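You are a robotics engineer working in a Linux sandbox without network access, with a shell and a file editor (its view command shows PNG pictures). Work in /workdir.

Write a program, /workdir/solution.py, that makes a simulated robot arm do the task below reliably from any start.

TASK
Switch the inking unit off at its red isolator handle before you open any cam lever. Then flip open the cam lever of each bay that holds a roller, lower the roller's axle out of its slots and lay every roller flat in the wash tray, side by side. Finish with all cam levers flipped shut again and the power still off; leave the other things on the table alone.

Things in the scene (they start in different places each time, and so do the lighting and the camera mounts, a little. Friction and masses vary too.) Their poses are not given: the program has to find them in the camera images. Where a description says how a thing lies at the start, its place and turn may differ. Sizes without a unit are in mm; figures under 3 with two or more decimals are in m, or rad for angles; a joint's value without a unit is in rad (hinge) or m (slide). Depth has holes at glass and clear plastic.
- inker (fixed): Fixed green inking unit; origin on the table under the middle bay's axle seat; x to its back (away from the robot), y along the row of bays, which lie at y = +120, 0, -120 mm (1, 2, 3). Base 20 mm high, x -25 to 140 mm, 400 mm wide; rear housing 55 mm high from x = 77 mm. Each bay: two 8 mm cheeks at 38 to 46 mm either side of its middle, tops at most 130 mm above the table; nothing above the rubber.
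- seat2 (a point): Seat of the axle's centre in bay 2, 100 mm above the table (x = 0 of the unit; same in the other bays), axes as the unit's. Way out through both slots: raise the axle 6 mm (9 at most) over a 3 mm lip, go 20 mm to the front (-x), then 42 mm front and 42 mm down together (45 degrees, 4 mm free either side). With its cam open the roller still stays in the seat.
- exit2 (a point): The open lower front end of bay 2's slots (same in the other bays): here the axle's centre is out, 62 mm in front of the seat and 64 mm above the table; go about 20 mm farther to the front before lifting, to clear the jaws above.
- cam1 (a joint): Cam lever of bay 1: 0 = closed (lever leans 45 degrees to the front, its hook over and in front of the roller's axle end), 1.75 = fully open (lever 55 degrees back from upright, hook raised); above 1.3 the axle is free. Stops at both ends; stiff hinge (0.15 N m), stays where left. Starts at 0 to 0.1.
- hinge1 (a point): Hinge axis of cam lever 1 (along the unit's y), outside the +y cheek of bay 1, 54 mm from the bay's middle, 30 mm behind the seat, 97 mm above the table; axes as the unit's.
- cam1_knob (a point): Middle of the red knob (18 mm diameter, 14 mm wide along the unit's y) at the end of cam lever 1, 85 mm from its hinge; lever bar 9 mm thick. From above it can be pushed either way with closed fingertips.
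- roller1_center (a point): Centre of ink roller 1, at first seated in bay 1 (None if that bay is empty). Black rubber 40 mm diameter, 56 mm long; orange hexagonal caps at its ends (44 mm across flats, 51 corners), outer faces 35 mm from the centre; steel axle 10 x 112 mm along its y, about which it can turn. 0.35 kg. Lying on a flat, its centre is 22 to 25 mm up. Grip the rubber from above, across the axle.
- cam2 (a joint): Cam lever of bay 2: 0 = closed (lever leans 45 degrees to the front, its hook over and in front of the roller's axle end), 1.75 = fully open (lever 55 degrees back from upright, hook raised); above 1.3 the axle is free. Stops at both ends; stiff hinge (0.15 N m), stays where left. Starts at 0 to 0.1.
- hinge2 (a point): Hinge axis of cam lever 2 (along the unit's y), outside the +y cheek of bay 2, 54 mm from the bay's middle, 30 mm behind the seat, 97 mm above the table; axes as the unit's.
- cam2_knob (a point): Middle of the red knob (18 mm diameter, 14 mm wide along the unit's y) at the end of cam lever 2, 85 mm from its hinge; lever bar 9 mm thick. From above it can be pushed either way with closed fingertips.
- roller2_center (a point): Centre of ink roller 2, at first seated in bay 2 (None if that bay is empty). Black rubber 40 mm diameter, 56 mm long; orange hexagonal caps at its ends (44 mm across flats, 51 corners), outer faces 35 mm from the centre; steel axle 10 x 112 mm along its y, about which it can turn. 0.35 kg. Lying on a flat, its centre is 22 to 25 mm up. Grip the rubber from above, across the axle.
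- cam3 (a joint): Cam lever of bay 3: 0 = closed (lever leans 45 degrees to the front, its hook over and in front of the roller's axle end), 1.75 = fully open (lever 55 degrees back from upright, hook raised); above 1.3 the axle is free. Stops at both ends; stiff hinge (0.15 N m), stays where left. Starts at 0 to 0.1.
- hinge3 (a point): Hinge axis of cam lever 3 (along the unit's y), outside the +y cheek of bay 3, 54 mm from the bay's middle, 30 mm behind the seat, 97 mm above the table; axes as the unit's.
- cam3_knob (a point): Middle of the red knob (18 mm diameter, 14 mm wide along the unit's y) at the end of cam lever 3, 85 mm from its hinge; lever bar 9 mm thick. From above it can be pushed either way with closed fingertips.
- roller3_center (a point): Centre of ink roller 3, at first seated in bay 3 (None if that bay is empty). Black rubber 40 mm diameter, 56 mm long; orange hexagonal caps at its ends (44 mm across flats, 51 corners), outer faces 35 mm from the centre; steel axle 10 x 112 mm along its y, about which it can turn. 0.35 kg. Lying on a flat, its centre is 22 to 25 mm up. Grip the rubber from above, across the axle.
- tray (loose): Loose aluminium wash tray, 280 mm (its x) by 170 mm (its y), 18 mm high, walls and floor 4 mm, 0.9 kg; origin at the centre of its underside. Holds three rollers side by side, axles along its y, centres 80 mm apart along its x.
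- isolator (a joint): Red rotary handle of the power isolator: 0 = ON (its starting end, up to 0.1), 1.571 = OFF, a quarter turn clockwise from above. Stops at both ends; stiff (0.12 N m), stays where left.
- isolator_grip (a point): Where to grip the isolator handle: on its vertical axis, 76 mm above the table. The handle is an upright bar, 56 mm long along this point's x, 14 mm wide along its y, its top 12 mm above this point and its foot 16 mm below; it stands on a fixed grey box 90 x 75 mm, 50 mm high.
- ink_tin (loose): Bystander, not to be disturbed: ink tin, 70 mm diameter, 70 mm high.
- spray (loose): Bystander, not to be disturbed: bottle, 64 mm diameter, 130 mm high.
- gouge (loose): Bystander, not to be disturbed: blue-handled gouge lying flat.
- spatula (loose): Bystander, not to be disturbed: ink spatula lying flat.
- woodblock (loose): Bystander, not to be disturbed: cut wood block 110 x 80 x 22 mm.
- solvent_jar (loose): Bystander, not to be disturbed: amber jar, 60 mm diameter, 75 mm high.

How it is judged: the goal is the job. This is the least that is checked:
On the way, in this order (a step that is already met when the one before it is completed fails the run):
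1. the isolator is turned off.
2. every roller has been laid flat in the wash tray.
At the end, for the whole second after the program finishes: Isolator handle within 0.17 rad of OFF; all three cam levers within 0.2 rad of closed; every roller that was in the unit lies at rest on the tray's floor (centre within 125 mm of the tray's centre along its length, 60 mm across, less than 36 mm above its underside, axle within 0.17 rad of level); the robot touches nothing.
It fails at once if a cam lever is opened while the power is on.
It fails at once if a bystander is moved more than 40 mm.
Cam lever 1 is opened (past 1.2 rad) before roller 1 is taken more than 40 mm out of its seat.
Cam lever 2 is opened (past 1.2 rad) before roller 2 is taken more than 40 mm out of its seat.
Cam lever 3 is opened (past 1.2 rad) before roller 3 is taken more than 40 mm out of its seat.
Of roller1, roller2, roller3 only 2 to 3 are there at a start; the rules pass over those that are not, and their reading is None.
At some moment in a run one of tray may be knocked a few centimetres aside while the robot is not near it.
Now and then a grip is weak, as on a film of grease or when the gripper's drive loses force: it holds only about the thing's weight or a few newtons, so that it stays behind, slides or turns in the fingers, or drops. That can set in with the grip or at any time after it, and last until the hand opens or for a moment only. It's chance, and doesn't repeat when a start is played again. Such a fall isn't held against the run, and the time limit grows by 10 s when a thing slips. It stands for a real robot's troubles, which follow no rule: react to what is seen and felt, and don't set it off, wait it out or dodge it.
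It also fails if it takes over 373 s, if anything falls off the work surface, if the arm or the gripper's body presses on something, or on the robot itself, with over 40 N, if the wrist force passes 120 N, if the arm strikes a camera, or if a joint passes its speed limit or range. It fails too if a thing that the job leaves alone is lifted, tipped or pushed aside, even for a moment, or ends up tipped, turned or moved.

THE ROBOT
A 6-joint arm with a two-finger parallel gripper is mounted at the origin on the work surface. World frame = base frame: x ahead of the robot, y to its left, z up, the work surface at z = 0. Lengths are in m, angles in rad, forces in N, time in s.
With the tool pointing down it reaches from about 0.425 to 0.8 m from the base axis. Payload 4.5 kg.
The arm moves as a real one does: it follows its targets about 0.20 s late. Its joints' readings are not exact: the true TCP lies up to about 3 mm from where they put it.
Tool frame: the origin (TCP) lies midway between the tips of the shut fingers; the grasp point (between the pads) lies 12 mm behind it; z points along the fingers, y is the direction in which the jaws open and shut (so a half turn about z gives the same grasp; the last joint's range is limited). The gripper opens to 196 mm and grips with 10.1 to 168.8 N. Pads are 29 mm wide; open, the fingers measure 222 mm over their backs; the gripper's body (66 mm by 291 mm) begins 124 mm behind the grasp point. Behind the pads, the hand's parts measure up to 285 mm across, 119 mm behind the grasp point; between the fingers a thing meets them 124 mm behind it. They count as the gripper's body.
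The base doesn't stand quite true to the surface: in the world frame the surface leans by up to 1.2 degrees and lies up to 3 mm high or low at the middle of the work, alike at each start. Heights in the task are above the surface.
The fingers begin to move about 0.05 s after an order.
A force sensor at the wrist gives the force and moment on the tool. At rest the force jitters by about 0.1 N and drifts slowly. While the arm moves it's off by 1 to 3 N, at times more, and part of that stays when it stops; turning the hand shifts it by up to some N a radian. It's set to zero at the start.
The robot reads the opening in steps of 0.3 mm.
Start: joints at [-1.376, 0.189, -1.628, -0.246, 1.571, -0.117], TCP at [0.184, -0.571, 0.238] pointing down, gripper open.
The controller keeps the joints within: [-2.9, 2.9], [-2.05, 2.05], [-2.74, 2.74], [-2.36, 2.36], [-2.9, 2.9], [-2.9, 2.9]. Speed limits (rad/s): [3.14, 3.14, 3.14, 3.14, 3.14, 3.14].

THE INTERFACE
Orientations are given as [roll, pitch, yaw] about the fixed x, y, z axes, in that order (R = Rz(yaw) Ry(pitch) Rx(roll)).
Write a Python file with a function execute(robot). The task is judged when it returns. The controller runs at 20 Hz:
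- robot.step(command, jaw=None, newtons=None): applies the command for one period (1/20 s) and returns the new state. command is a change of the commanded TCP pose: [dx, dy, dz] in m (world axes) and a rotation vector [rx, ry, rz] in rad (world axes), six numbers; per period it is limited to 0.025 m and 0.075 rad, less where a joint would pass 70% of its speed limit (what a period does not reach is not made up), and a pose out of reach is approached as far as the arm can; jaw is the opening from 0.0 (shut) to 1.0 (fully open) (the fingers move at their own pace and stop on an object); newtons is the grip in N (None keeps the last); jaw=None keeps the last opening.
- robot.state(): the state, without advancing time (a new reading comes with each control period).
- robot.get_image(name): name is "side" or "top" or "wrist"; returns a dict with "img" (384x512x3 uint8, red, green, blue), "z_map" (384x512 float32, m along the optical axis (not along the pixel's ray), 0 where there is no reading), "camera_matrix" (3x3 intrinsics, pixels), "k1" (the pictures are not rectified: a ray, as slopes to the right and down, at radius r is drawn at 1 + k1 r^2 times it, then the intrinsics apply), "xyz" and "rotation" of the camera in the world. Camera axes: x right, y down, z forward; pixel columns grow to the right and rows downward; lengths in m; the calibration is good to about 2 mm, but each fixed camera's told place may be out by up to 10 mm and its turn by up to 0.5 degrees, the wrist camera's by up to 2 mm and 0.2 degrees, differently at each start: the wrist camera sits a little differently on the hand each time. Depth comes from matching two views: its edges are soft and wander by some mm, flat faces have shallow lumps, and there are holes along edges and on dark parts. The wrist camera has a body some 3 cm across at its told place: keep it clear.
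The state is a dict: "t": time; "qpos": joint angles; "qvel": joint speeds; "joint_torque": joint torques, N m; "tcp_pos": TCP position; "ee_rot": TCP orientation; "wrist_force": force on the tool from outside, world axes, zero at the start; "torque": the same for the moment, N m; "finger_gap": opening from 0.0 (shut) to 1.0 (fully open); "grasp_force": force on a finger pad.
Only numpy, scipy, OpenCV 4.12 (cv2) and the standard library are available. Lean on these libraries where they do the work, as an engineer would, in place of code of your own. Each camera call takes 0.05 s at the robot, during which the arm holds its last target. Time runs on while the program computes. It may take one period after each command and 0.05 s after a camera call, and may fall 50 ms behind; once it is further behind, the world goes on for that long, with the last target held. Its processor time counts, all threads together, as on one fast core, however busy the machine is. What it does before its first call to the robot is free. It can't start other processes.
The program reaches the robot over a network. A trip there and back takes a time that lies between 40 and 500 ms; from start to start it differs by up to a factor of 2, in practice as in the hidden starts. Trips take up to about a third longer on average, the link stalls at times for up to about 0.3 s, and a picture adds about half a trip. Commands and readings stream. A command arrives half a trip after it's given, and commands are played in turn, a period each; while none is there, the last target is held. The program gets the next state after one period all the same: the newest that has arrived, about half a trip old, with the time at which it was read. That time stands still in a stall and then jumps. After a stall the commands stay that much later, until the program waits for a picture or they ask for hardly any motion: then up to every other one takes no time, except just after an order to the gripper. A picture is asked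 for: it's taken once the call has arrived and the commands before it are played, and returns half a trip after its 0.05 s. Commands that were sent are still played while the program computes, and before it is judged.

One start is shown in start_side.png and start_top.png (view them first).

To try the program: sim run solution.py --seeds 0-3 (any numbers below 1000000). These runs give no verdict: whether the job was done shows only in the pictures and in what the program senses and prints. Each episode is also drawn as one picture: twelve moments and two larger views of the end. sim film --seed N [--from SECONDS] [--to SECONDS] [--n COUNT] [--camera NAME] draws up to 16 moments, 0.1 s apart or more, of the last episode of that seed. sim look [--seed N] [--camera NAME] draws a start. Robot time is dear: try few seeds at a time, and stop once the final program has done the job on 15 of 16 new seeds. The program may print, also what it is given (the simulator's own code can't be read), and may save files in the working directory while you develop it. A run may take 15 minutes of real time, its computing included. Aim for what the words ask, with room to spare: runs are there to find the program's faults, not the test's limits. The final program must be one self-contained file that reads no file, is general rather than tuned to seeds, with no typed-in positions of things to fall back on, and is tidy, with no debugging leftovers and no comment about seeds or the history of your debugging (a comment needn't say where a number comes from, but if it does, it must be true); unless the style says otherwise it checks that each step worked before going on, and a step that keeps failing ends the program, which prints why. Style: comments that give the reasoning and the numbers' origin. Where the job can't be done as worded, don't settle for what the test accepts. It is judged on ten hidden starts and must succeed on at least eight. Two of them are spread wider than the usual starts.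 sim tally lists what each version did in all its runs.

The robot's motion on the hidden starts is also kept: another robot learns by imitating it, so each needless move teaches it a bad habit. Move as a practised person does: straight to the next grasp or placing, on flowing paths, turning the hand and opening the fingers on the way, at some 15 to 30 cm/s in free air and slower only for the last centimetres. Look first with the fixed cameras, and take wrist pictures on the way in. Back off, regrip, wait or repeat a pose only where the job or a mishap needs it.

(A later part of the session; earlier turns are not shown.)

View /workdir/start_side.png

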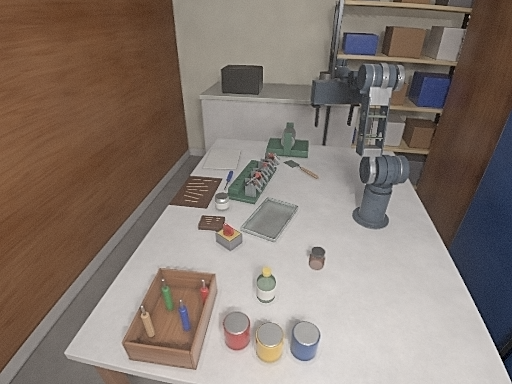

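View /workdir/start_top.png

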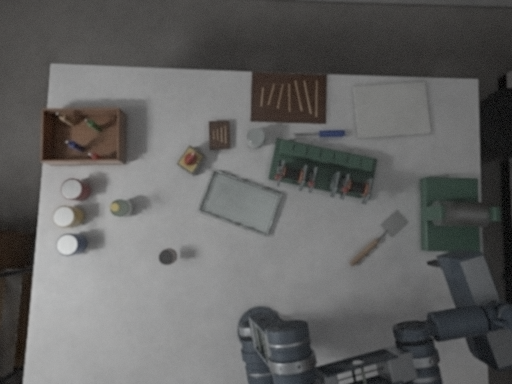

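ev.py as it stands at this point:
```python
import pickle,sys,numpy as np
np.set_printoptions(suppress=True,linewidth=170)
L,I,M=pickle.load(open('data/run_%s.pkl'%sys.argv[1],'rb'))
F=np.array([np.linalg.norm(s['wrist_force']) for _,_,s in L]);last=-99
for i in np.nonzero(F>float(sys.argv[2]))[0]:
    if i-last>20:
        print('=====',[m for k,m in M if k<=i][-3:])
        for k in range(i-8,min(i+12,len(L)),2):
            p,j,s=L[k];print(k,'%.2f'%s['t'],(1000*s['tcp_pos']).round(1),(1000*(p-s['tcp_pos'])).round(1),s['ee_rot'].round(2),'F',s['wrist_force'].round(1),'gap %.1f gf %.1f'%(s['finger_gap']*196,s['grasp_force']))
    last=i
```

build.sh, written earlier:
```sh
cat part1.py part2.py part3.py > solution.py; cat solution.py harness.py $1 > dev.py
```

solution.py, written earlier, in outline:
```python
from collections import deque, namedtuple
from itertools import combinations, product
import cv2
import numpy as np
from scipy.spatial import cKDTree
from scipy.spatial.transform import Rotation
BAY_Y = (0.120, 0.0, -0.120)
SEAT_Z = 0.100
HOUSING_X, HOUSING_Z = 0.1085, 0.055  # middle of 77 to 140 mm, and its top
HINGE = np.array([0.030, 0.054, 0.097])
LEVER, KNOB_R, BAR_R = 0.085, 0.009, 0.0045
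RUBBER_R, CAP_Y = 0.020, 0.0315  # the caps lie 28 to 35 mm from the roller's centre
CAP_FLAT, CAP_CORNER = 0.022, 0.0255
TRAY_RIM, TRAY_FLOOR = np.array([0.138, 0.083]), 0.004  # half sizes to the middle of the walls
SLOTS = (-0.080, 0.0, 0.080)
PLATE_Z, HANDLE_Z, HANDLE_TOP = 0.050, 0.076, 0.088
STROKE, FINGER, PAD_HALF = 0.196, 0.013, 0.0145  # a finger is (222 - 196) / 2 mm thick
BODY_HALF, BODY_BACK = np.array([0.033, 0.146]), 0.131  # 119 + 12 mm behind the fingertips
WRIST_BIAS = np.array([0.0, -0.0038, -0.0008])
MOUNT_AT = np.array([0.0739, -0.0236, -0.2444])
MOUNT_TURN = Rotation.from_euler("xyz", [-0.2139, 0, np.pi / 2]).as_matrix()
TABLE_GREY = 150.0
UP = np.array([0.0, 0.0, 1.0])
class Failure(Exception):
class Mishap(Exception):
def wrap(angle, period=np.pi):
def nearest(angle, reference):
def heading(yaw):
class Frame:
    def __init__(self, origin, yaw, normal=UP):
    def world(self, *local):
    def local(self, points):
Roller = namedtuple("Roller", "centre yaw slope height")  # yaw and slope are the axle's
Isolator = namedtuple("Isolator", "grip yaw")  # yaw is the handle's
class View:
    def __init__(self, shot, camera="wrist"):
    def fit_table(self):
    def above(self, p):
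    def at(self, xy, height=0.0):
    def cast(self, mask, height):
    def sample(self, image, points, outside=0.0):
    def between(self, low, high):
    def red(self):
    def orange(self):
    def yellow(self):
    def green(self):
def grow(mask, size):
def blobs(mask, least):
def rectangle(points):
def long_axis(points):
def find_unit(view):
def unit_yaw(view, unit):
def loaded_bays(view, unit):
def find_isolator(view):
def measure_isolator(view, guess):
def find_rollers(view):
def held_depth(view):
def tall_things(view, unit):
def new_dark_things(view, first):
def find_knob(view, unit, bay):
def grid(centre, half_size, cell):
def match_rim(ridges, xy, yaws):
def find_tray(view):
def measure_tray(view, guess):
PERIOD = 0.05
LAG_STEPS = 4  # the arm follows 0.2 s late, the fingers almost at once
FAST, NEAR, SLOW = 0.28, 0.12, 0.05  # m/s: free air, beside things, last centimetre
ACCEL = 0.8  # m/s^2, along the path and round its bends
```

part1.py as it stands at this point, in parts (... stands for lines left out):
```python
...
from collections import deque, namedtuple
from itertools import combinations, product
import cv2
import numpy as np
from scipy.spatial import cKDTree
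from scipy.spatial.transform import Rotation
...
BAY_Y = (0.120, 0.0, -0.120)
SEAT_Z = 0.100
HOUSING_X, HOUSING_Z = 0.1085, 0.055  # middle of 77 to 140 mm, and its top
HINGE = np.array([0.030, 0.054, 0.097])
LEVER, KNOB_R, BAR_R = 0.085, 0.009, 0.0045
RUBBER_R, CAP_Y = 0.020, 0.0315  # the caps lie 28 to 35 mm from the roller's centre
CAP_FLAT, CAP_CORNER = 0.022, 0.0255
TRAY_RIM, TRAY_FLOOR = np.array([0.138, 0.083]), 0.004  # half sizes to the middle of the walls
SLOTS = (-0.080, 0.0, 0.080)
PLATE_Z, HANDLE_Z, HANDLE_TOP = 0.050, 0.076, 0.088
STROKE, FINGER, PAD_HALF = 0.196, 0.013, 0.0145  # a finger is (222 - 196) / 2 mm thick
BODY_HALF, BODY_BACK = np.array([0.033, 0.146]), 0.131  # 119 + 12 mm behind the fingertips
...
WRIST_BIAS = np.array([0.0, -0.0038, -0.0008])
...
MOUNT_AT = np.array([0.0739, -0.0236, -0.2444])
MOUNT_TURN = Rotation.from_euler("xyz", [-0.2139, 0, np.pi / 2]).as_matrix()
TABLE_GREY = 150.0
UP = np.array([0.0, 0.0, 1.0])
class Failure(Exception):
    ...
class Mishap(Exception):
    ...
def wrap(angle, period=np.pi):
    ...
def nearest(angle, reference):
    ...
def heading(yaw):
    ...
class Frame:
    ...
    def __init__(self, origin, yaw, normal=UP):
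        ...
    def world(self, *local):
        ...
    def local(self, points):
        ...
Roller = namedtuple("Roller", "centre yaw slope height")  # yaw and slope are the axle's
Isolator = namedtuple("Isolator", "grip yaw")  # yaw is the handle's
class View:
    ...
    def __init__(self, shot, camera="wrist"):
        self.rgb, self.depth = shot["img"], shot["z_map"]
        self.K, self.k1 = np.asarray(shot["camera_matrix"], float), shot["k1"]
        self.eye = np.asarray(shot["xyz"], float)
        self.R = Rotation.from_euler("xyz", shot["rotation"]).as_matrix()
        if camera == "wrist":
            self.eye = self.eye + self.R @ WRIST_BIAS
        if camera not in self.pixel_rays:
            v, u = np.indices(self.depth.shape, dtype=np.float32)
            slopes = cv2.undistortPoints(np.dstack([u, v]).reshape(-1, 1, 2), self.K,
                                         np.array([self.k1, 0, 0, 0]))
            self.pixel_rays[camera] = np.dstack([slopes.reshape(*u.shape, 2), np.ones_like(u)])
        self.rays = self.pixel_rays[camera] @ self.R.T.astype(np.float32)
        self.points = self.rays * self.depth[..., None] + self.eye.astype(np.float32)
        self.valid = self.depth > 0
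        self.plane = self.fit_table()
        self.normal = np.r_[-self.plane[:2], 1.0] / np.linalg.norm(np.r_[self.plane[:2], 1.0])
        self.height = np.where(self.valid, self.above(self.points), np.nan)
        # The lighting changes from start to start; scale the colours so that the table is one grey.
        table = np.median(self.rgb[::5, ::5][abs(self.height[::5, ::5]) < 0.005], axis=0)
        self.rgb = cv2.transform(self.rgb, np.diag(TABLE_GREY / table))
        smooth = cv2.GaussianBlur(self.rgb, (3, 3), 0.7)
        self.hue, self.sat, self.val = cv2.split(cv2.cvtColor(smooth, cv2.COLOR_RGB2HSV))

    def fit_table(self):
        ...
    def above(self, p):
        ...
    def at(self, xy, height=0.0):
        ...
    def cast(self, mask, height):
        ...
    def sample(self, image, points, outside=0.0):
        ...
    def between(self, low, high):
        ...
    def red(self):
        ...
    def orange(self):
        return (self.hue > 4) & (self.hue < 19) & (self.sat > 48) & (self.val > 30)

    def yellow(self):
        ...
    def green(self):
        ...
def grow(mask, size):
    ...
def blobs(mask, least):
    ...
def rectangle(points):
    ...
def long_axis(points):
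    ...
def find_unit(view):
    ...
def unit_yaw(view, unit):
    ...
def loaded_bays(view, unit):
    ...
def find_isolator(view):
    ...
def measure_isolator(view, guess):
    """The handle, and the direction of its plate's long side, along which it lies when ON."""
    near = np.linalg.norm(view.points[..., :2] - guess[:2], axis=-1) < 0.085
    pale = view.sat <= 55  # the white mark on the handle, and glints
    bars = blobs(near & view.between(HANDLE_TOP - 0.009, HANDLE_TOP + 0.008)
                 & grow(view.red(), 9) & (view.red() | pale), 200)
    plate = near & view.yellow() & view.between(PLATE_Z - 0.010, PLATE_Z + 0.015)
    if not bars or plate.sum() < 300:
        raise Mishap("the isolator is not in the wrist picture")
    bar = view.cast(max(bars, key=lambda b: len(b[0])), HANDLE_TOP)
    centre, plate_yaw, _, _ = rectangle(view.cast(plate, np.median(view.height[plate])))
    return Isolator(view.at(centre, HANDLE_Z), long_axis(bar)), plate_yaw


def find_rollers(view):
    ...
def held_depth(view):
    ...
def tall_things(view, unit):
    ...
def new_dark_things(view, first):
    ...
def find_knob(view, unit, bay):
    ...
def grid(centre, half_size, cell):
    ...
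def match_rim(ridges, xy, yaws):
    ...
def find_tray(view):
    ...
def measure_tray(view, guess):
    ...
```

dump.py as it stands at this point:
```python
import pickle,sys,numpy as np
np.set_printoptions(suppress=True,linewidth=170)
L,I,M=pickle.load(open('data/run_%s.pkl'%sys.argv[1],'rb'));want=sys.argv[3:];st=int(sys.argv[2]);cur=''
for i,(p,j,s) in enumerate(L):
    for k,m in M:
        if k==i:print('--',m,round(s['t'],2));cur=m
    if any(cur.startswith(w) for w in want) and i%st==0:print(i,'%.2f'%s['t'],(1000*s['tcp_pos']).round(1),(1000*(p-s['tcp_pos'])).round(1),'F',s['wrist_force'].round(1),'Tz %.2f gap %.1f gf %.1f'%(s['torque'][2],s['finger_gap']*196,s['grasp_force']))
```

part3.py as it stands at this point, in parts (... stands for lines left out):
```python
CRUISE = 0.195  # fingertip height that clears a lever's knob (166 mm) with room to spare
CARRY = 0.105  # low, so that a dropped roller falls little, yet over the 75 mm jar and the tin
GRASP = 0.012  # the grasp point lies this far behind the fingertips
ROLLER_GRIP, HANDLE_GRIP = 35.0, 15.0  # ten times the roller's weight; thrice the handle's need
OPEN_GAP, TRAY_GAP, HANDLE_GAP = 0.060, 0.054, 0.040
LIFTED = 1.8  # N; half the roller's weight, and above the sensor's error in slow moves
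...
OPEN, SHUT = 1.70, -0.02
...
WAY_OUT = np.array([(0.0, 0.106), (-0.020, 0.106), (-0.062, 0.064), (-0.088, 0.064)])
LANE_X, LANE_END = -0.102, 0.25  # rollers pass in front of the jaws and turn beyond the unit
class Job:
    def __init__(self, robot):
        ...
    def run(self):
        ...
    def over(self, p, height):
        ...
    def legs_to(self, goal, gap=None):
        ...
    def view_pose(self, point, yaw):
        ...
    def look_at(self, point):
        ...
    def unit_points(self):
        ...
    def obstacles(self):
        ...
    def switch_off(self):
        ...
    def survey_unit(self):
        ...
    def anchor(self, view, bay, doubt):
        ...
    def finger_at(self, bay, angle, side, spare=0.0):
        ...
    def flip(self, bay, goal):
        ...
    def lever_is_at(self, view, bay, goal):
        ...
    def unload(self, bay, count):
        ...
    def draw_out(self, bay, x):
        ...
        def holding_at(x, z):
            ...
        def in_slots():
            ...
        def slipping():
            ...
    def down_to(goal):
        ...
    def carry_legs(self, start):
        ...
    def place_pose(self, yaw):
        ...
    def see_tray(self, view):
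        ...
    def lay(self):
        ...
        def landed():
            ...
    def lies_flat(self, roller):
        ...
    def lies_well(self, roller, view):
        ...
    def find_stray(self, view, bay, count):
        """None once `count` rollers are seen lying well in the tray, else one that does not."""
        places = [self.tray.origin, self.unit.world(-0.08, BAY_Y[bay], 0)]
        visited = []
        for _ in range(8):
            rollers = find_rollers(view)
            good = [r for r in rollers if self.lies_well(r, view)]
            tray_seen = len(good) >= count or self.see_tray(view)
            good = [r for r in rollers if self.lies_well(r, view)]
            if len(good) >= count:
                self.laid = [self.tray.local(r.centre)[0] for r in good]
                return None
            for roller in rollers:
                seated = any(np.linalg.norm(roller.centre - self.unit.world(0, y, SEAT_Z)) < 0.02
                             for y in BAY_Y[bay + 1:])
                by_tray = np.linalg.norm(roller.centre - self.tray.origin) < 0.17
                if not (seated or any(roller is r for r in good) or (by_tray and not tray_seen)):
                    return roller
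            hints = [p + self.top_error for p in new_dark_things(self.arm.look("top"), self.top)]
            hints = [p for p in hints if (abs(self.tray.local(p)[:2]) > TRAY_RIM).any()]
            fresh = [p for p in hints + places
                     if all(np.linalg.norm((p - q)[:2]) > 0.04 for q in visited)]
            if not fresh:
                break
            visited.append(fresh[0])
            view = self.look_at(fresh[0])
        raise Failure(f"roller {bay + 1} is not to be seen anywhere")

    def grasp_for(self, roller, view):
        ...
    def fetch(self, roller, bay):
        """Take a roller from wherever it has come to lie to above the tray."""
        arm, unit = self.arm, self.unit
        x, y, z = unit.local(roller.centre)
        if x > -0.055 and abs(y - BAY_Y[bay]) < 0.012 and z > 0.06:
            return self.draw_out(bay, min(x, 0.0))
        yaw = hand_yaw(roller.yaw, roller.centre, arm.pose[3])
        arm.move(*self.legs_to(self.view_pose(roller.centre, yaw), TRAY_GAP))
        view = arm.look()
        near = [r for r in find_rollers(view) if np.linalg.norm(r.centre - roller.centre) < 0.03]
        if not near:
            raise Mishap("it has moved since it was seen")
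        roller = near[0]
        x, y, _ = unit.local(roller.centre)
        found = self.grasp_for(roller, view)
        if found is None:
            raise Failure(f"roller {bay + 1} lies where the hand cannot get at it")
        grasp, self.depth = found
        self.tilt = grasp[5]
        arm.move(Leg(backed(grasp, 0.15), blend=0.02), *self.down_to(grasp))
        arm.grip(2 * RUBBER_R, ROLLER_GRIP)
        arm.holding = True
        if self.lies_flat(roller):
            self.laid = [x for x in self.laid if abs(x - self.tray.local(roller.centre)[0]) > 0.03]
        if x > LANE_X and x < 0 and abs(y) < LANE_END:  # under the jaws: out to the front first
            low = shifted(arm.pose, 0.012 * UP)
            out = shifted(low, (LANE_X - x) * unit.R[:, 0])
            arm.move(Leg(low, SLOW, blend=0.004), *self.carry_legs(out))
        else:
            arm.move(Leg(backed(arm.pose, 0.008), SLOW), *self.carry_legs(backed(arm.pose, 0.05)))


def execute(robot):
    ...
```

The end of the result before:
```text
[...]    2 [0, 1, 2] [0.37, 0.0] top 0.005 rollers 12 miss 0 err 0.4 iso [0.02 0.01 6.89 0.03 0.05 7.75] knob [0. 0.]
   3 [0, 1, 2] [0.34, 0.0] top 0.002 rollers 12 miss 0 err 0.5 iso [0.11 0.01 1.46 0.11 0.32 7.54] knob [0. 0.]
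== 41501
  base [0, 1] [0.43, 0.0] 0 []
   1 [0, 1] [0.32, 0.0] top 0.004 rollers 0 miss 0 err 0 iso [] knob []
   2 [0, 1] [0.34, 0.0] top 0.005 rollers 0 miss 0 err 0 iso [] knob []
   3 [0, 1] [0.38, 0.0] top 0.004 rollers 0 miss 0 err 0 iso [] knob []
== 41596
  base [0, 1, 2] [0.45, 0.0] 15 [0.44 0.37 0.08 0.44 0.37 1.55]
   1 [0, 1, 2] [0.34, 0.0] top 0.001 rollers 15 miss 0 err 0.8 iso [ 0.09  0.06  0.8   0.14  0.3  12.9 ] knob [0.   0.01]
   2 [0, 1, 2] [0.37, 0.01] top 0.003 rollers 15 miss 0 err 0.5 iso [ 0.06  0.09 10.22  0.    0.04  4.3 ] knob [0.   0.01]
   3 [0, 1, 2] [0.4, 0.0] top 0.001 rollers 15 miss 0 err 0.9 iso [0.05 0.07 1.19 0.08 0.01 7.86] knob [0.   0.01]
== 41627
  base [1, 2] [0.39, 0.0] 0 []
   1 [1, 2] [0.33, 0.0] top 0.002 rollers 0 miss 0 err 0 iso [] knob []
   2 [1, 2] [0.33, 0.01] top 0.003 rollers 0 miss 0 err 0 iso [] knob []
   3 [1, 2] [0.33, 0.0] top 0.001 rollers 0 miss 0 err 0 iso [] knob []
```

```bash
cd /workdir; python - <<'E'
s=open('part1.py').read()
a=s.index('    near = np.linalg.norm(view.points[..., :2] - guess');b=s.index('    centre, plate_yaw')
s=s[:a]+'''    def near(point, radius):
        return np.linalg.norm(view.points[..., :2] - point[:2], axis=-1) < radius

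    red, pale = view.red(), view.sat <= 55  # pale: the white mark on the handle, and glints
    bars = blobs(near(guess, 0.07) & view.between(HANDLE_TOP - 0.009, HANDLE_TOP + 0.008)
                 & (red | (pale & grow(red, 9))), 200)
    if not bars:
        raise Mishap("its handle is not in the wrist picture")
    bar = view.cast(max(bars, key=lambda b: len(b[0])), HANDLE_TOP)
    plate = near(bar.mean(0), 0.06) & view.yellow() & view.between(PLATE_Z - 0.01, PLATE_Z + 0.015)
    if plate.sum() < 300:
        raise Mishap("its plate is not in the wrist picture")
'''+s[b:]
open('part1.py','w').write(s)
E
sh build.sh; python - <<'E'
src=open('stress.py').read();exec(src[:src.index('for f in')])
out=[]
for k in('38048','39050'):
    L,I,M=pickle.load(open('data/run_%s.pkl'%k,'rb'))
    for x in I[3:]:
        if x[1]=='wrist':
            a=View(x[2]);b=View(deg(x[2],3));A=find_rollers(a);B=find_rollers(b)
            if len(A)!=len(B):
                o=b.rgb[...,::-1].copy();o[b.orange()]=(255,0,255);o[(b.val<110)&(b.sat<70)]=(0,255,0);out.append(np.vstack([b.rgb[:270,:,::-1],o[:270]]));print(A,B)
cv2.imwrite('a.png',np.hstack(out))
E
```

View /workdir/a.png

```text
[Roller(centre=array([ 0.41, -0.42,  0.01]), yaw=np.float64(1.5116040450565122), slope=np.float64(0.019333451252700622), height=np.float64(0.021650652071074073))] []
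[Roller(centre=array([ 0.41, -0.42,  0.01]), yaw=np.float64(1.4954092858977317), slope=np.float64(0.007565217057558859), height=np.float64(0.021728169365871908))] []
[Roller(centre=array([ 0.48, -0.29,  0.01]), yaw=np.float64(1.4702476898244858), slope=np.float64(-7.906572341114856e-05), height=np.float64(0.021569358426522738))] []
```

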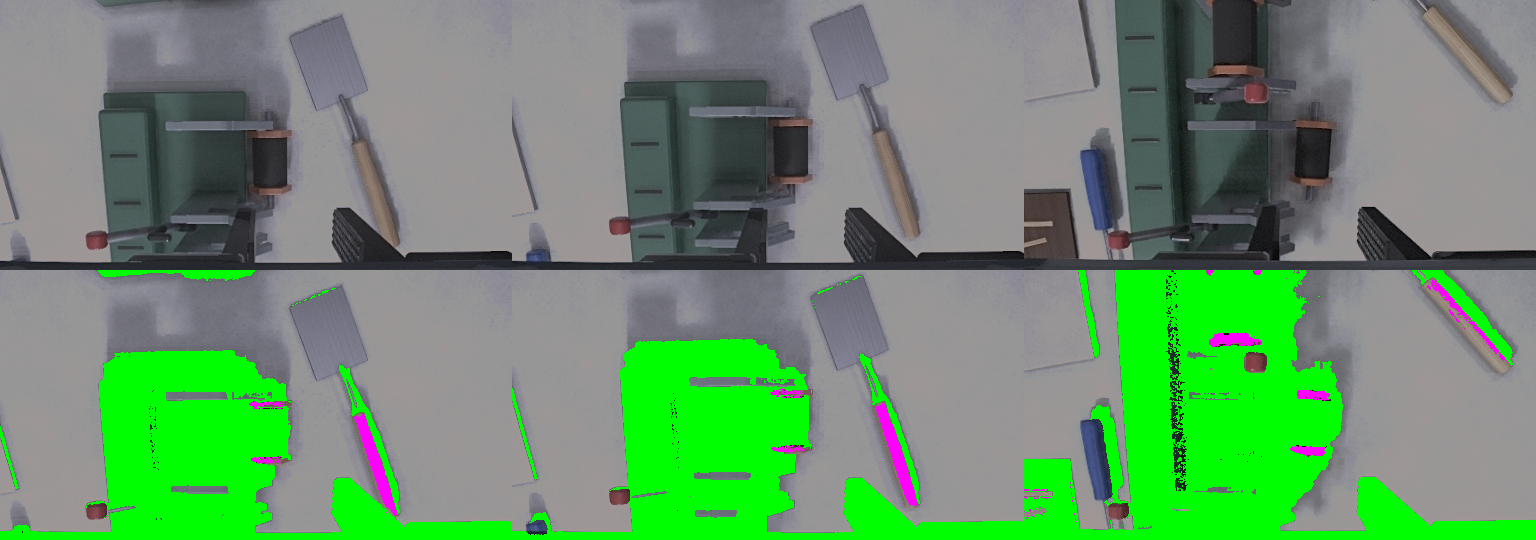

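```bash
cd /workdir; python - <<'E'
s=open('part1.py').read()
s=s.replace('''        table = np.median(self.rgb[::5, ::5][abs(self.height[::5, ::5]) < 0.005], axis=0)
        self.rgb = cv2.transform(self.rgb, np.diag(TABLE_GREY / table))
''','''        table = self.rgb[::5, ::5][abs(self.height[::5, ::5]) < 0.005]
        unclipped = table[table.max(1) <= max(250, table.max(1).min())]
        self.rgb = cv2.transform(self.rgb, np.diag(TABLE_GREY / np.median(unclipped, axis=0)))
''').replace("(self.hue > 4) & (self.hue < 19)","(self.hue > 3) & (self.hue < 19)")
open('part1.py','w').write(s)
s=open('part3.py').read()
s=s.replace('''        places = [self.tray.origin, self.unit.world(-0.08, BAY_Y[bay], 0)]
''','''        # The jaws can hide a cap of a roller in front of the bay, hence the three views of it.
        places = [self.tray.origin] + [self.unit.world(x, BAY_Y[bay] + y, 0) for x, y
                                       in ((-0.08, 0), (-0.15, 0.06), (-0.15, -0.06))]
''').replace("for _ in range(8):\n            rollers","for _ in range(10):\n            rollers")
s=s.replace('''        if not near:
            raise Mishap("it has moved since it was seen")
        roller = near[0]
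''','''        if near:
            roller = near[0]
        elif (np.linalg.norm(view.points - roller.centre - RUBBER_R * UP, axis=-1) < 0.008).sum() < 30:
            raise Mishap("it has moved since it was seen")
''')
open('part3.py','w').write(s)
s=open('harness.py').read()
s+='''
_st=Job.see_tray
def _s(self,v):
    o=self.tray;r=_st(self,v);d=np.linalg.norm((o.origin-self.tray.origin)[:2])*1000
    if not r or d>12:_note('tray(%s,%.0f)'%(r,d))
    return r
Job.see_tray=_s
'''
open('harness.py','w').write(s)
E
sh build.sh; python stress.py | grep -v "miss 0" | grep -v -e base -e ==; sim run dev.py --seeds 11,13,14,17,18,20,21,22 | grep -v drawn
```

```text
   3 [0, 1, 2] [0.4, 0.0] top 0.003 rollers 10 miss 1 err 0.7 iso [0.03 0.05 0.54 0.32 0.07 8.6 ] knob [0.   0.01]
   3 [0, 1] [0.43, 0.0] top 0.001 rollers 9 miss 1 err 0.5 iso [0.08 0.03 1.72 0.01 0.06 4.92] knob [0.01 0.01]
   3 [0, 1, 2] [0.4, 0.0] top 0.001 rollers 13 miss 2 err 0.4 iso [0.04 0.11 2.95 0.08 0.01 7.86] knob [0.01 0.01]
seed 11: ran (48.34 s)
  peaks (forces smoothed over 0.04 s; joint_speed as a share of its limit): {'wrist_N': 10.17, 'joint_speed': 0.39}
  printed:
    Done: power off, rollers in the tray, levers shut.
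    key 38559
    L1=1.62 d10.4 laid[-0.0] L1=0.03 L3=1.61 d10.5 tray(True,16) laid[-3.0, -80.0] L3=0.02
    {'switch_off': 5, 'grip': 7, 'twist': 11, 'release': 9, 'survey_unit': 3, 'flip': 5, 'draw_out': 8, 'place_pose': 6, 'lever_is_at': 5}
seed 13: ran (9.97 s)
  peaks (forces smoothed over 0.04 s; joint_speed as a share of its limit): {'wrist_N': 36.92, 'joint_speed': 0.36}
  printed:
    Stopped: the hand met something in its way.
    key 41501
    
    {'switch_off': 4, 'grip': 41, 'twist': 38, 'release': 37}
seed 14: ran (69.26 s, 0.07 s of it while the program computed)
  peaks (forces smoothed over 0.04 s; joint_speed as a share of its limit): {'wrist_N': 20.16, 'joint_speed': 0.36}
  printed:
    Done: power off, rollers in the tray, levers shut.
    key 41122
    L1=1.63 d11.2 laid[2.0] L1=0.03 L2=1.64 d11.0 tray(True,34) laid[-78.0, 2.0] L2=0.03 L3=1.63 d11.1 laid[82.0, -82.0, 1.0] L3=0.05
    {'switch_off': 4, 'grip': 8, 'twist': 17, 'release': 21, 'survey_unit': 3, 'flip': 6, 'draw_out': 6, 'place_pose': 7, 'lever_is_at': 6}
seed 17: ran (52.27 s, 0.1 s of it while the program computed)
  peaks (forces smoothed over 0.04 s; joint_speed as a share of its limit): {'wrist_N': 10.72, 'joint_speed': 0.35}
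  printed:
    Done: power off, rollers in the tray, levers shut.
    key 41627
    L2=1.58 d10.1 laid[1.0] L2=0.05 L3=1.60 d10.3 tray(True,32) laid[80.0, 8.0] L3=0.07
    {'switch_off': 3, 'grip': 6, 'twist': 11, 'release': 8, 'survey_unit': 4, 'flip': 6, 'draw_out': 4, 'place_pose': 6, 'lever_is_at': 3}
seed 18: ran (51.02 s, 0.07 s of it while the program computed)
  peaks (forces smoothed over 0.04 s; joint_speed as a share of its limit): {'wrist_N': 37.39, 'joint_speed': 0.36}
  printed:
    Done: power off, rollers in the tray, levers shut.
    key 40244
    L1=1.61 d11.2 laid[1.0] L1=0.03 L3=1.60 d11.1 tray(True,39) laid[-79.0, -4.0] L3=0.04
    {'switch_off': 5, 'grip': 45, 'twist': 37, 'release': 8, 'survey_unit': 4, 'flip': 5, 'draw_out': 7, 'place_pose': 7, 'lever_is_at': 4}
seed 20: ran (49.7 s)
  peaks (forces smoothed over 0.04 s; joint_speed as a share of its limit): {'wrist_N': 23.58, 'joint_speed': 0.36}
  printed:
    Done: power off, rollers in the tray, levers shut.
    key 41327
    L1=1.61 d11.0 laid[1.0] L1=0.04 L2=1.62 d10.2 laid[-79.0, -0.0] L2=0.04
    {'switch_off': 6, 'grip': 22, 'twist': 25, 'release': 16, 'survey_unit': 5, 'flip': 5, 'draw_out': 4, 'place_pose': 7, 'lever_is_at': 3}
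seed 21: ran (48.5 s, 0.05 s of it while the program computed)
  peaks (forces smoothed over 0.04 s; joint_speed as a share of its limit): {'wrist_N': 36.04, 'joint_speed': 0.36}
  printed:
    Done: power off, rollers in the tray, levers shut.
    key 41232
    L1=1.59 d9.8 laid[0.0] L1=0.04 L2=1.60 d9.7 tray(True,43) laid[-80.0, 8.0] L2=0.04
    {'switch_off': 4, 'grip': 12, 'twist': 37, 'release': 28, 'survey_unit': 4, 'flip': 6, 'draw_out': 5, 'place_pose': 6, 'lever_is_at': 3}
seed 22: ran (67.77 s, 0.07 s of it while the program computed)
  peaks (forces smoothed over 0.04 s; joint_speed as a share of its limit): {'wrist_N': 30.99, 'joint_speed': 0.42}
  printed:
    Done: power off, rollers in the tray, levers shut.
    key 38225
    L1=1.61 d3.3 laid[1.0] L1=0.03 L2=1.63 d8.9 laid[-1.0, -80.0] L2=0.03 L3=1.62 d9.0 laid[2.0, 81.0, -79.0] L3=0.02
    {'switch_off': 4, 'grip': 10, 'twist': 19, 'release': 13, 'survey_unit': 4, 'flip': 5, 'draw_out': 4, 'place_pose': 34, 'lever_is_at': 3}
8 run
```

```bash
cd /workdir; python dump.py 41501 2 grip twist release | cut -c1-110;python dump.py 41232 2 grip twist | head -32| cut -c1-110; python ev.py 40244 33; python ev.py 38225 25; python - <<'E'
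from solution import *
import pickle
for k in '41501 40244 41232 41327 41122 38225 38559'.split():
    L,I,M=pickle.load(open('data/run_%s.pkl'%k,'rb'));g=find_isolator(View(I[0][2],'top')).grip
    print(k,[(np.round(measure_isolator(View(x[2]),g)[0].grip*1000,1),np.round(View(x[2]).plane[:2],3)) for x in I[1:3]])
E
```

```text
-- switch_off 0.29
-- grip 5.72
102 5.72 [462.2 398.4  93.3] [  1.1  -0.8 -24.9] F [ 1.  -1.1 -1.4] Tz 0.02 gap 39.9 gf 0.0
104 5.83 [462.9 398.1  83.9] [  0.3  -0.4 -15.6] F [ 0.6  0.1 -0. ] Tz 0.02 gap 39.9 gf 0.0
106 5.92 [463.1 397.8  76.4] [ 0.2 -0.1 -8. ] F [ 0.2 -0.4 -0.2] Tz 0.01 gap 39.9 gf 0.0
108 6.02 [463.2 397.6  72.2] [ 0.1  0.  -3.8] F [ 0.2 -0.3 -0.3] Tz 0.01 gap 39.9 gf 0.0
110 6.12 [463.3 397.6  70.3] [-0.   0.  -1.9] F [ 0.8 -0.7 -0.3] Tz 0.02 gap 39.9 gf 0.0
112 6.22 [463.4 397.6  69.5] [-0.2  0.  -1.1] F [ 0.4 -0.6  0.4] Tz 0.02 gap 24.6 gf 0.0
114 6.33 [463.5 399.3  69.7] [-0.2 -1.6 -1.4] F [ 6.7  9.3 -4.6] Tz 0.12 gap 13.9 gf 15.0
116 6.42 [463.5 399.3  69.7] [-0. -0. -0.] F [ 6.3  8.7 -4.8] Tz 0.12 gap 13.9 gf 15.0
-- twist 6.47
118 6.53 [463.5 399.3  69.7] [ 0.1  0.2 -0.1] F [ 5.4  8.  -3.5] Tz 0.13 gap 13.9 gf 15.0
120 6.62 [463.6 399.3  69.7] [ 0.2  0.3 -0.2] F [ 5.2  7.9 -3.4] Tz 0.12 gap 13.9 gf 15.0
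122 6.72 [463.5 399.3  69.8] [ 0.3  0.5 -0.2] F [ 4.8  6.  -4.9] Tz 0.14 gap 13.9 gf 15.0
124 6.78 [463.6 399.3  69.7] [ 0.3  0.6 -0.3] F [ 4.6  5.2 -4.9] Tz 0.14 gap 13.9 gf 15.0
126 6.78 [463.6 399.3  69.7] [ 0.4  0.7 -0.4] F [ 4.6  5.2 -4.9] Tz 0.14 gap 13.9 gf 15.0
128 7.01 [463.6 399.3  69.7] [ 0.4  0.8 -0.4] F [-1.1 -1.7  1.6] Tz 0.15 gap 13.9 gf 15.0
130 7.12 [463.6 399.3  69.7] [ 0.3  0.8 -0.4] F [-3.7 -2.3  3.5] Tz 0.17 gap 13.9 gf 15.0
132 7.22 [463.6 399.2  69.7] [ 0.2  0.8 -0.2] F [-7.  -4.1  8.3] Tz 0.17 gap 13.9 gf 15.0
134 7.33 [463.6 399.2  69.6] [ 0.   0.8 -0. ] F [-10.2  -7.8  11.5] Tz 0.17 gap 13.9 gf 15.0
136 7.42 [463.6 399.1  69.6] [-0.2  0.7  0.3] F [-13.6 -10.1  16.6] Tz 0.18 gap 13.9 gf 15.0
138 7.53 [463.6 399.   69.6] [-0.4  0.5  0.6] F [-15.7 -12.2  21.5] Tz 0.18 gap 13.9 gf 15.0
140 7.62 [463.5 399.   69.6] [-0.7  0.4  1.1] F [-19.3 -14.1  24.5] Tz 0.17 gap 13.9 gf 15.1
142 7.72 [463.5 398.9  69.5] [-1.1  0.1  1.6] F [-19.9 -14.4  29. ] Tz 0.18 gap 13.9 gf 15.1
144 7.83 [463.3 398.8  69.6] [-1.3 -0.   2.1] F [-17.5 -12.6  23.7] Tz 0.17 gap 13.9 gf 15.1
146 7.92 [463.2 398.7  69.6] [-1.5 -0.2  2.5] F [-13.8 -10.6  16.3] Tz 0.17 gap 13.9 gf 15.1
148 8.02 [463.  398.6  69.7] [-1.6 -0.2  2.8] F [-8.6 -5.8  8.1] Tz 0.16 gap 13.9 gf 15.1
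150 8.12 [462.7 398.5  69.8] [-1.4 -0.2  2.8] F [ 0.   2.3 -4.2] Tz 0.14 gap 13.9 gf 15.0
152 8.22 [462.5 398.4  69.9] [-1.2 -0.1  2.7] F [  9.1   8.6 -16.2] Tz 0.13 gap 13.9 gf 15.0
-- release 8.32
154 8.32 [462.2 398.3  70. ] [-0.9  0.   2.6] F [ 19.1  15.6 -28.1] Tz 0.10 gap 13.9 gf 15.0
156 8.43 [462.1 398.1  70.2] [-0.8  0.3  3.2] F [ 20.7  13.9 -26.5] Tz 0.09 gap 13.9 gf 15.0
-- switch_off 0.33
-- grip 5.79
104 5.84 [512.9 397.   91.6] [  0.6  -0.8 -21.3] F [ 0.8 -1.  -0.2] Tz -0.00 gap 39.9 gf 0.0
106 5.95 [513.4 396.6  81.9] [  0.2  -0.4 -11.6] F [-0.9  0.1 -0. ] Tz -0.00 gap 39.9 gf 0.0
108 6.05 [513.4 396.2  75.6] [ 0.2 -0.  -5.3] F [-1.2 -0.3 -1. ] Tz 0.00 gap 39.9 gf 0.0
110 6.15 [513.5 396.2  72.8] [ 0.   0.  -2.5] F [-0.7  0.5 -0. ] Tz 0.01 gap 39.9 gf 0.0
112 6.24 [513.7 396.2  71.7] [-0.1  0.  -1.5] F [-0.7  0.1  0.1] Tz 0.01 gap 33.8 gf 0.0
114 6.34 [513.7 396.3  71.3] [-0.2 -0.1 -1. ] F [ 7.   7.9 -5.7] Tz -0.17 gap 14.2 gf 10.5
116 6.44 [513.9 396.8  71.4] [-0.4 -0.6 -1.1] F [ 1.6  3.4 -0.6] Tz -0.06 gap 13.9 gf 15.0
-- twist 6.55
118 6.55 [513.9 396.8  71.4] [0. 0. 0.] F [ 2.2  3.5 -0.2] Tz -0.06 gap 13.9 gf 15.0
120 6.65 [513.9 396.8  71.4] [0.1 0.1 0. ] F [2.2 4.  0.6] Tz -0.06 gap 13.9 gf 15.0
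122 6.74 [513.9 396.7  71.4] [0.1 0.2 0. ] F [1.6 4.6 0.8] Tz -0.06 gap 13.9 gf 15.0
124 6.85 [513.9 396.7  71.4] [0.2 0.3 0. ] F [ 3.7  6.3 -1.6] Tz 0.12 gap 13.9 gf 15.0
126 6.95 [513.9 396.7  71.4] [0.3 0.4 0. ] F [ 2.8  5.8 -1.6] Tz 0.13 gap 13.9 gf 15.0
128 7.05 [513.9 396.6  71.4] [ 0.4  0.6 -0. ] F [ 1.8  4.1 -0.5] Tz 0.14 gap 13.9 gf 15.0
130 7.14 [513.8 396.5  71.4] [0.5 0.8 0. ] F [-1.1  2.9  1.9] Tz 0.14 gap 13.9 gf 15.0
132 7.25 [513.8 396.4  71.3] [0.5 1.  0.1] F [-5.4 -0.8  7.5] Tz 0.16 gap 13.9 gf 15.0
134 7.34 [513.7 396.3  71.3] [0.4 1.  0.3] F [-9.4 -4.8 12.8] Tz 0.16 gap 13.9 gf 15.0
136 7.45 [513.6 396.2  71.2] [0.3 1.  0.7] F [-14.5  -7.5  18.2] Tz 0.18 gap 13.9 gf 15.0
138 7.55 [513.5 396.1  71.2] [0.1 0.9 1.1] F [-17.7  -9.5  23.3] Tz 0.19 gap 13.9 gf 15.1
140 7.65 [513.4 396.   71.1] [-0.1  0.8  1.7] F [-20.8 -11.5  28.2] Tz 0.19 gap 14.2 gf 15.1
142 7.75 [513.2 395.9  71.1] [-0.3  0.6  2.2] F [-20.6 -11.6  25.8] Tz 0.19 gap 14.2 gf 15.1
144 7.85 [513.  395.8  71.2] [-0.5  0.5  2.6] F [-18.   -8.6  20.1] Tz 0.18 gap 13.9 gf 15.1
146 7.95 [512.7 395.7  71.3] [-0.5  0.5  2.9] F [-12.8  -3.7  10.8] Tz 0.17 gap 13.9 gf 15.1
148 8.05 [512.3 395.6  71.3] [-0.4  0.5  3.1] F [-5.3  0.4  1.3] Tz 0.15 gap 13.9 gf 15.0
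150 8.14 [512.  395.5  71.4] [-0.1  0.6  3. ] F [ 2.4  6.6 -6.8] Tz 0.13 gap 13.9 gf 15.0
152 8.24 [511.7 395.5  71.4] [0.2 0.7 2.9] F [  9.8   9.9 -14.7] Tz 0.11 gap 13.9 gf 15.0
154 8.34 [511.5 395.5  71.5] [0.4 0.7 2.8] F [ 12.3  12.2 -19.3] Tz 0.10 gap 13.9 gf 15.0
-- release 8.44
-- survey_unit 9.56
-- flip 12.18
===== ['switch_off', 'grip']
127 7.13 [469.1 458.4  79.2] [ -0.4   0.2 -10.1] [-3.14 -0.    2.83] F [ 1.2  0.7 -1. ] gap 39.9 gf 0.0
129 7.23 [468.8 458.3  73.6] [-0.1  0.3 -4.5] [-3.14 -0.    2.83] F [ 0.9  0.4 -0.8] gap 39.9 gf 0.0
131 7.33 [468.9 458.4  71.2] [-0.1  0.2 -2.1] [-3.14 -0.    2.83] F [ 1.6 -0.3 -0.7] gap 39.9 gf 0.0
133 7.42 [468.9 458.5  70.3] [-0.2  0.1 -1.3] [ 3.14 -0.    2.83] F [1.4 0.1 0.1] gap 32.4 gf 0.0
135 7.53 [469.  457.3  69.6] [-0.3  1.3 -0.5] [-3.14  0.    2.83] F [-20.1 -26.4  30.3] gap 14.2 gf 15.4
137 7.63 [469.1 457.1  69.5] [-0.3  1.5 -0.4] [-3.14  0.    2.83] F [-16.  -19.8  26.3] gap 13.9 gf 15.0
139 7.73 [469.1 457.1  69.5] [-0.2 -0.2  0.3] [-3.14  0.    2.83] F [-15.8 -20.   26.4] gap 13.9 gf 15.0
141 7.83 [469.1 457.1  69.5] [-0.5 -0.6  0.8] [-3.14  0.    2.83] F [-15.8 -20.   26.5] gap 13.9 gf 15.0
143 7.93 [469.  457.   69.6] [-0.8 -0.9  1.2] [-3.14  0.    2.83] F [ -8.1 -12.4  16. ] gap 13.9 gf 15.0
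145 8.03 [468.9 456.9  69.6] [-0.8 -1.   1.4] [-3.14  0.    2.82] F [ 1.6 -3.7  3.5] gap 13.9 gf 15.0
===== ['draw_out', 'grip', 'place_pose']
329 17.82 [490.4 -87.2  93.9] [-11.2  -4.   -0.3] [ 3.14 -0.   -1.23] F [ 0.2  0.3 -2.7] gap 39.1 gf 35.0
331 17.93 [488.3 -87.8  95. ] [-12.8  -4.7  -1.9] [-3.14 -0.   -1.23] F [7.3 2.7 0.8] gap 39.1 gf 35.0
333 18.03 [486.2 -89.1  96.4] [-15.3  -4.9  -7.7] [-3.13 -0.   -1.23] F [5.7 2.6 7.6] gap 39.1 gf 35.0
335 18.13 [482.9 -90.9  96.7] [-16.7  -4.7 -12.9] [-3.13 -0.   -1.23] F [ 2.7  1.5 11.8] gap 39.1 gf 35.0
337 18.23 [480.3 -92.7  96.3] [-18.7  -4.4 -17.4] [-3.13 -0.01 -1.23] F [-0.7  2.2 26.1] gap 39.1 gf 35.0
339 18.33 [475.6 -95.6  93.3] [-18.8  -3.2 -19.2] [-3.13 -0.01 -1.23] F [-1.3 -2.3  5. ] gap 39.1 gf 35.0
341 18.43 [467.2 -96.1  85.7] [-15.   -4.2 -16.4] [-3.14 -0.   -1.23] F [-3.5 -1.1  0.6] gap 39.1 gf 35.0
343 18.53 [462.6 -97.7  80.8] [-15.   -4.2 -16.3] [-3.14 -0.   -1.23] F [-3.7 -1.8  5.1] gap 39.1 gf 35.0
345 18.63 [457.9 -99.5  75.9] [-15.1  -4.  -16.3] [-3.14 -0.   -1.23] F [-5.1 -2.7  6. ] gap 39.1 gf 35.0
347 18.73 [ 453.3 -101.1   71. ] [-15.1  -4.  -16.2] [-3.14 -0.   -1.23] F [-5.5 -2.3  6.6] gap 39.1 gf 35.0
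41501 [(array([463.3, 397.7,  78.4]), array([-0.013,  0.004]))]
40244 [(array([468.7, 458.6,  79. ]), array([-0.011,  0.009])), (array([468.2, 455.9,  79.3]), array([-0.013,  0.006]))]
41232 [(array([513.6, 396.2,  80.3]), array([-0.009,  0.002])), (array([510.6, 396.3,  80.3]), array([-0.013, -0.002]))]
41327 [(array([382.3, 410.9,  79.8]), array([-0.009,  0.006])), (array([382.3, 410. ,  79.9]), array([-0.015,  0.006]))]
41122 [(array([461.2, 427.7,  78.5]), array([-0.009,  0.004])), (array([460.5, 428.5,  77.8]), array([-0.008,  0.004]))]
38225 [(array([538.4, 430.5,  80. ]), array([-0.023,  0.003])), (array([537. , 430.5,  79.8]), array([-0.018, -0.001]))]
38559 [(array([633.4, 271.7,  74.1]), array([-0.021,  0.005])), (array([632. , 274.6,  74.1]), array([-0.019,  0.008]))]
```

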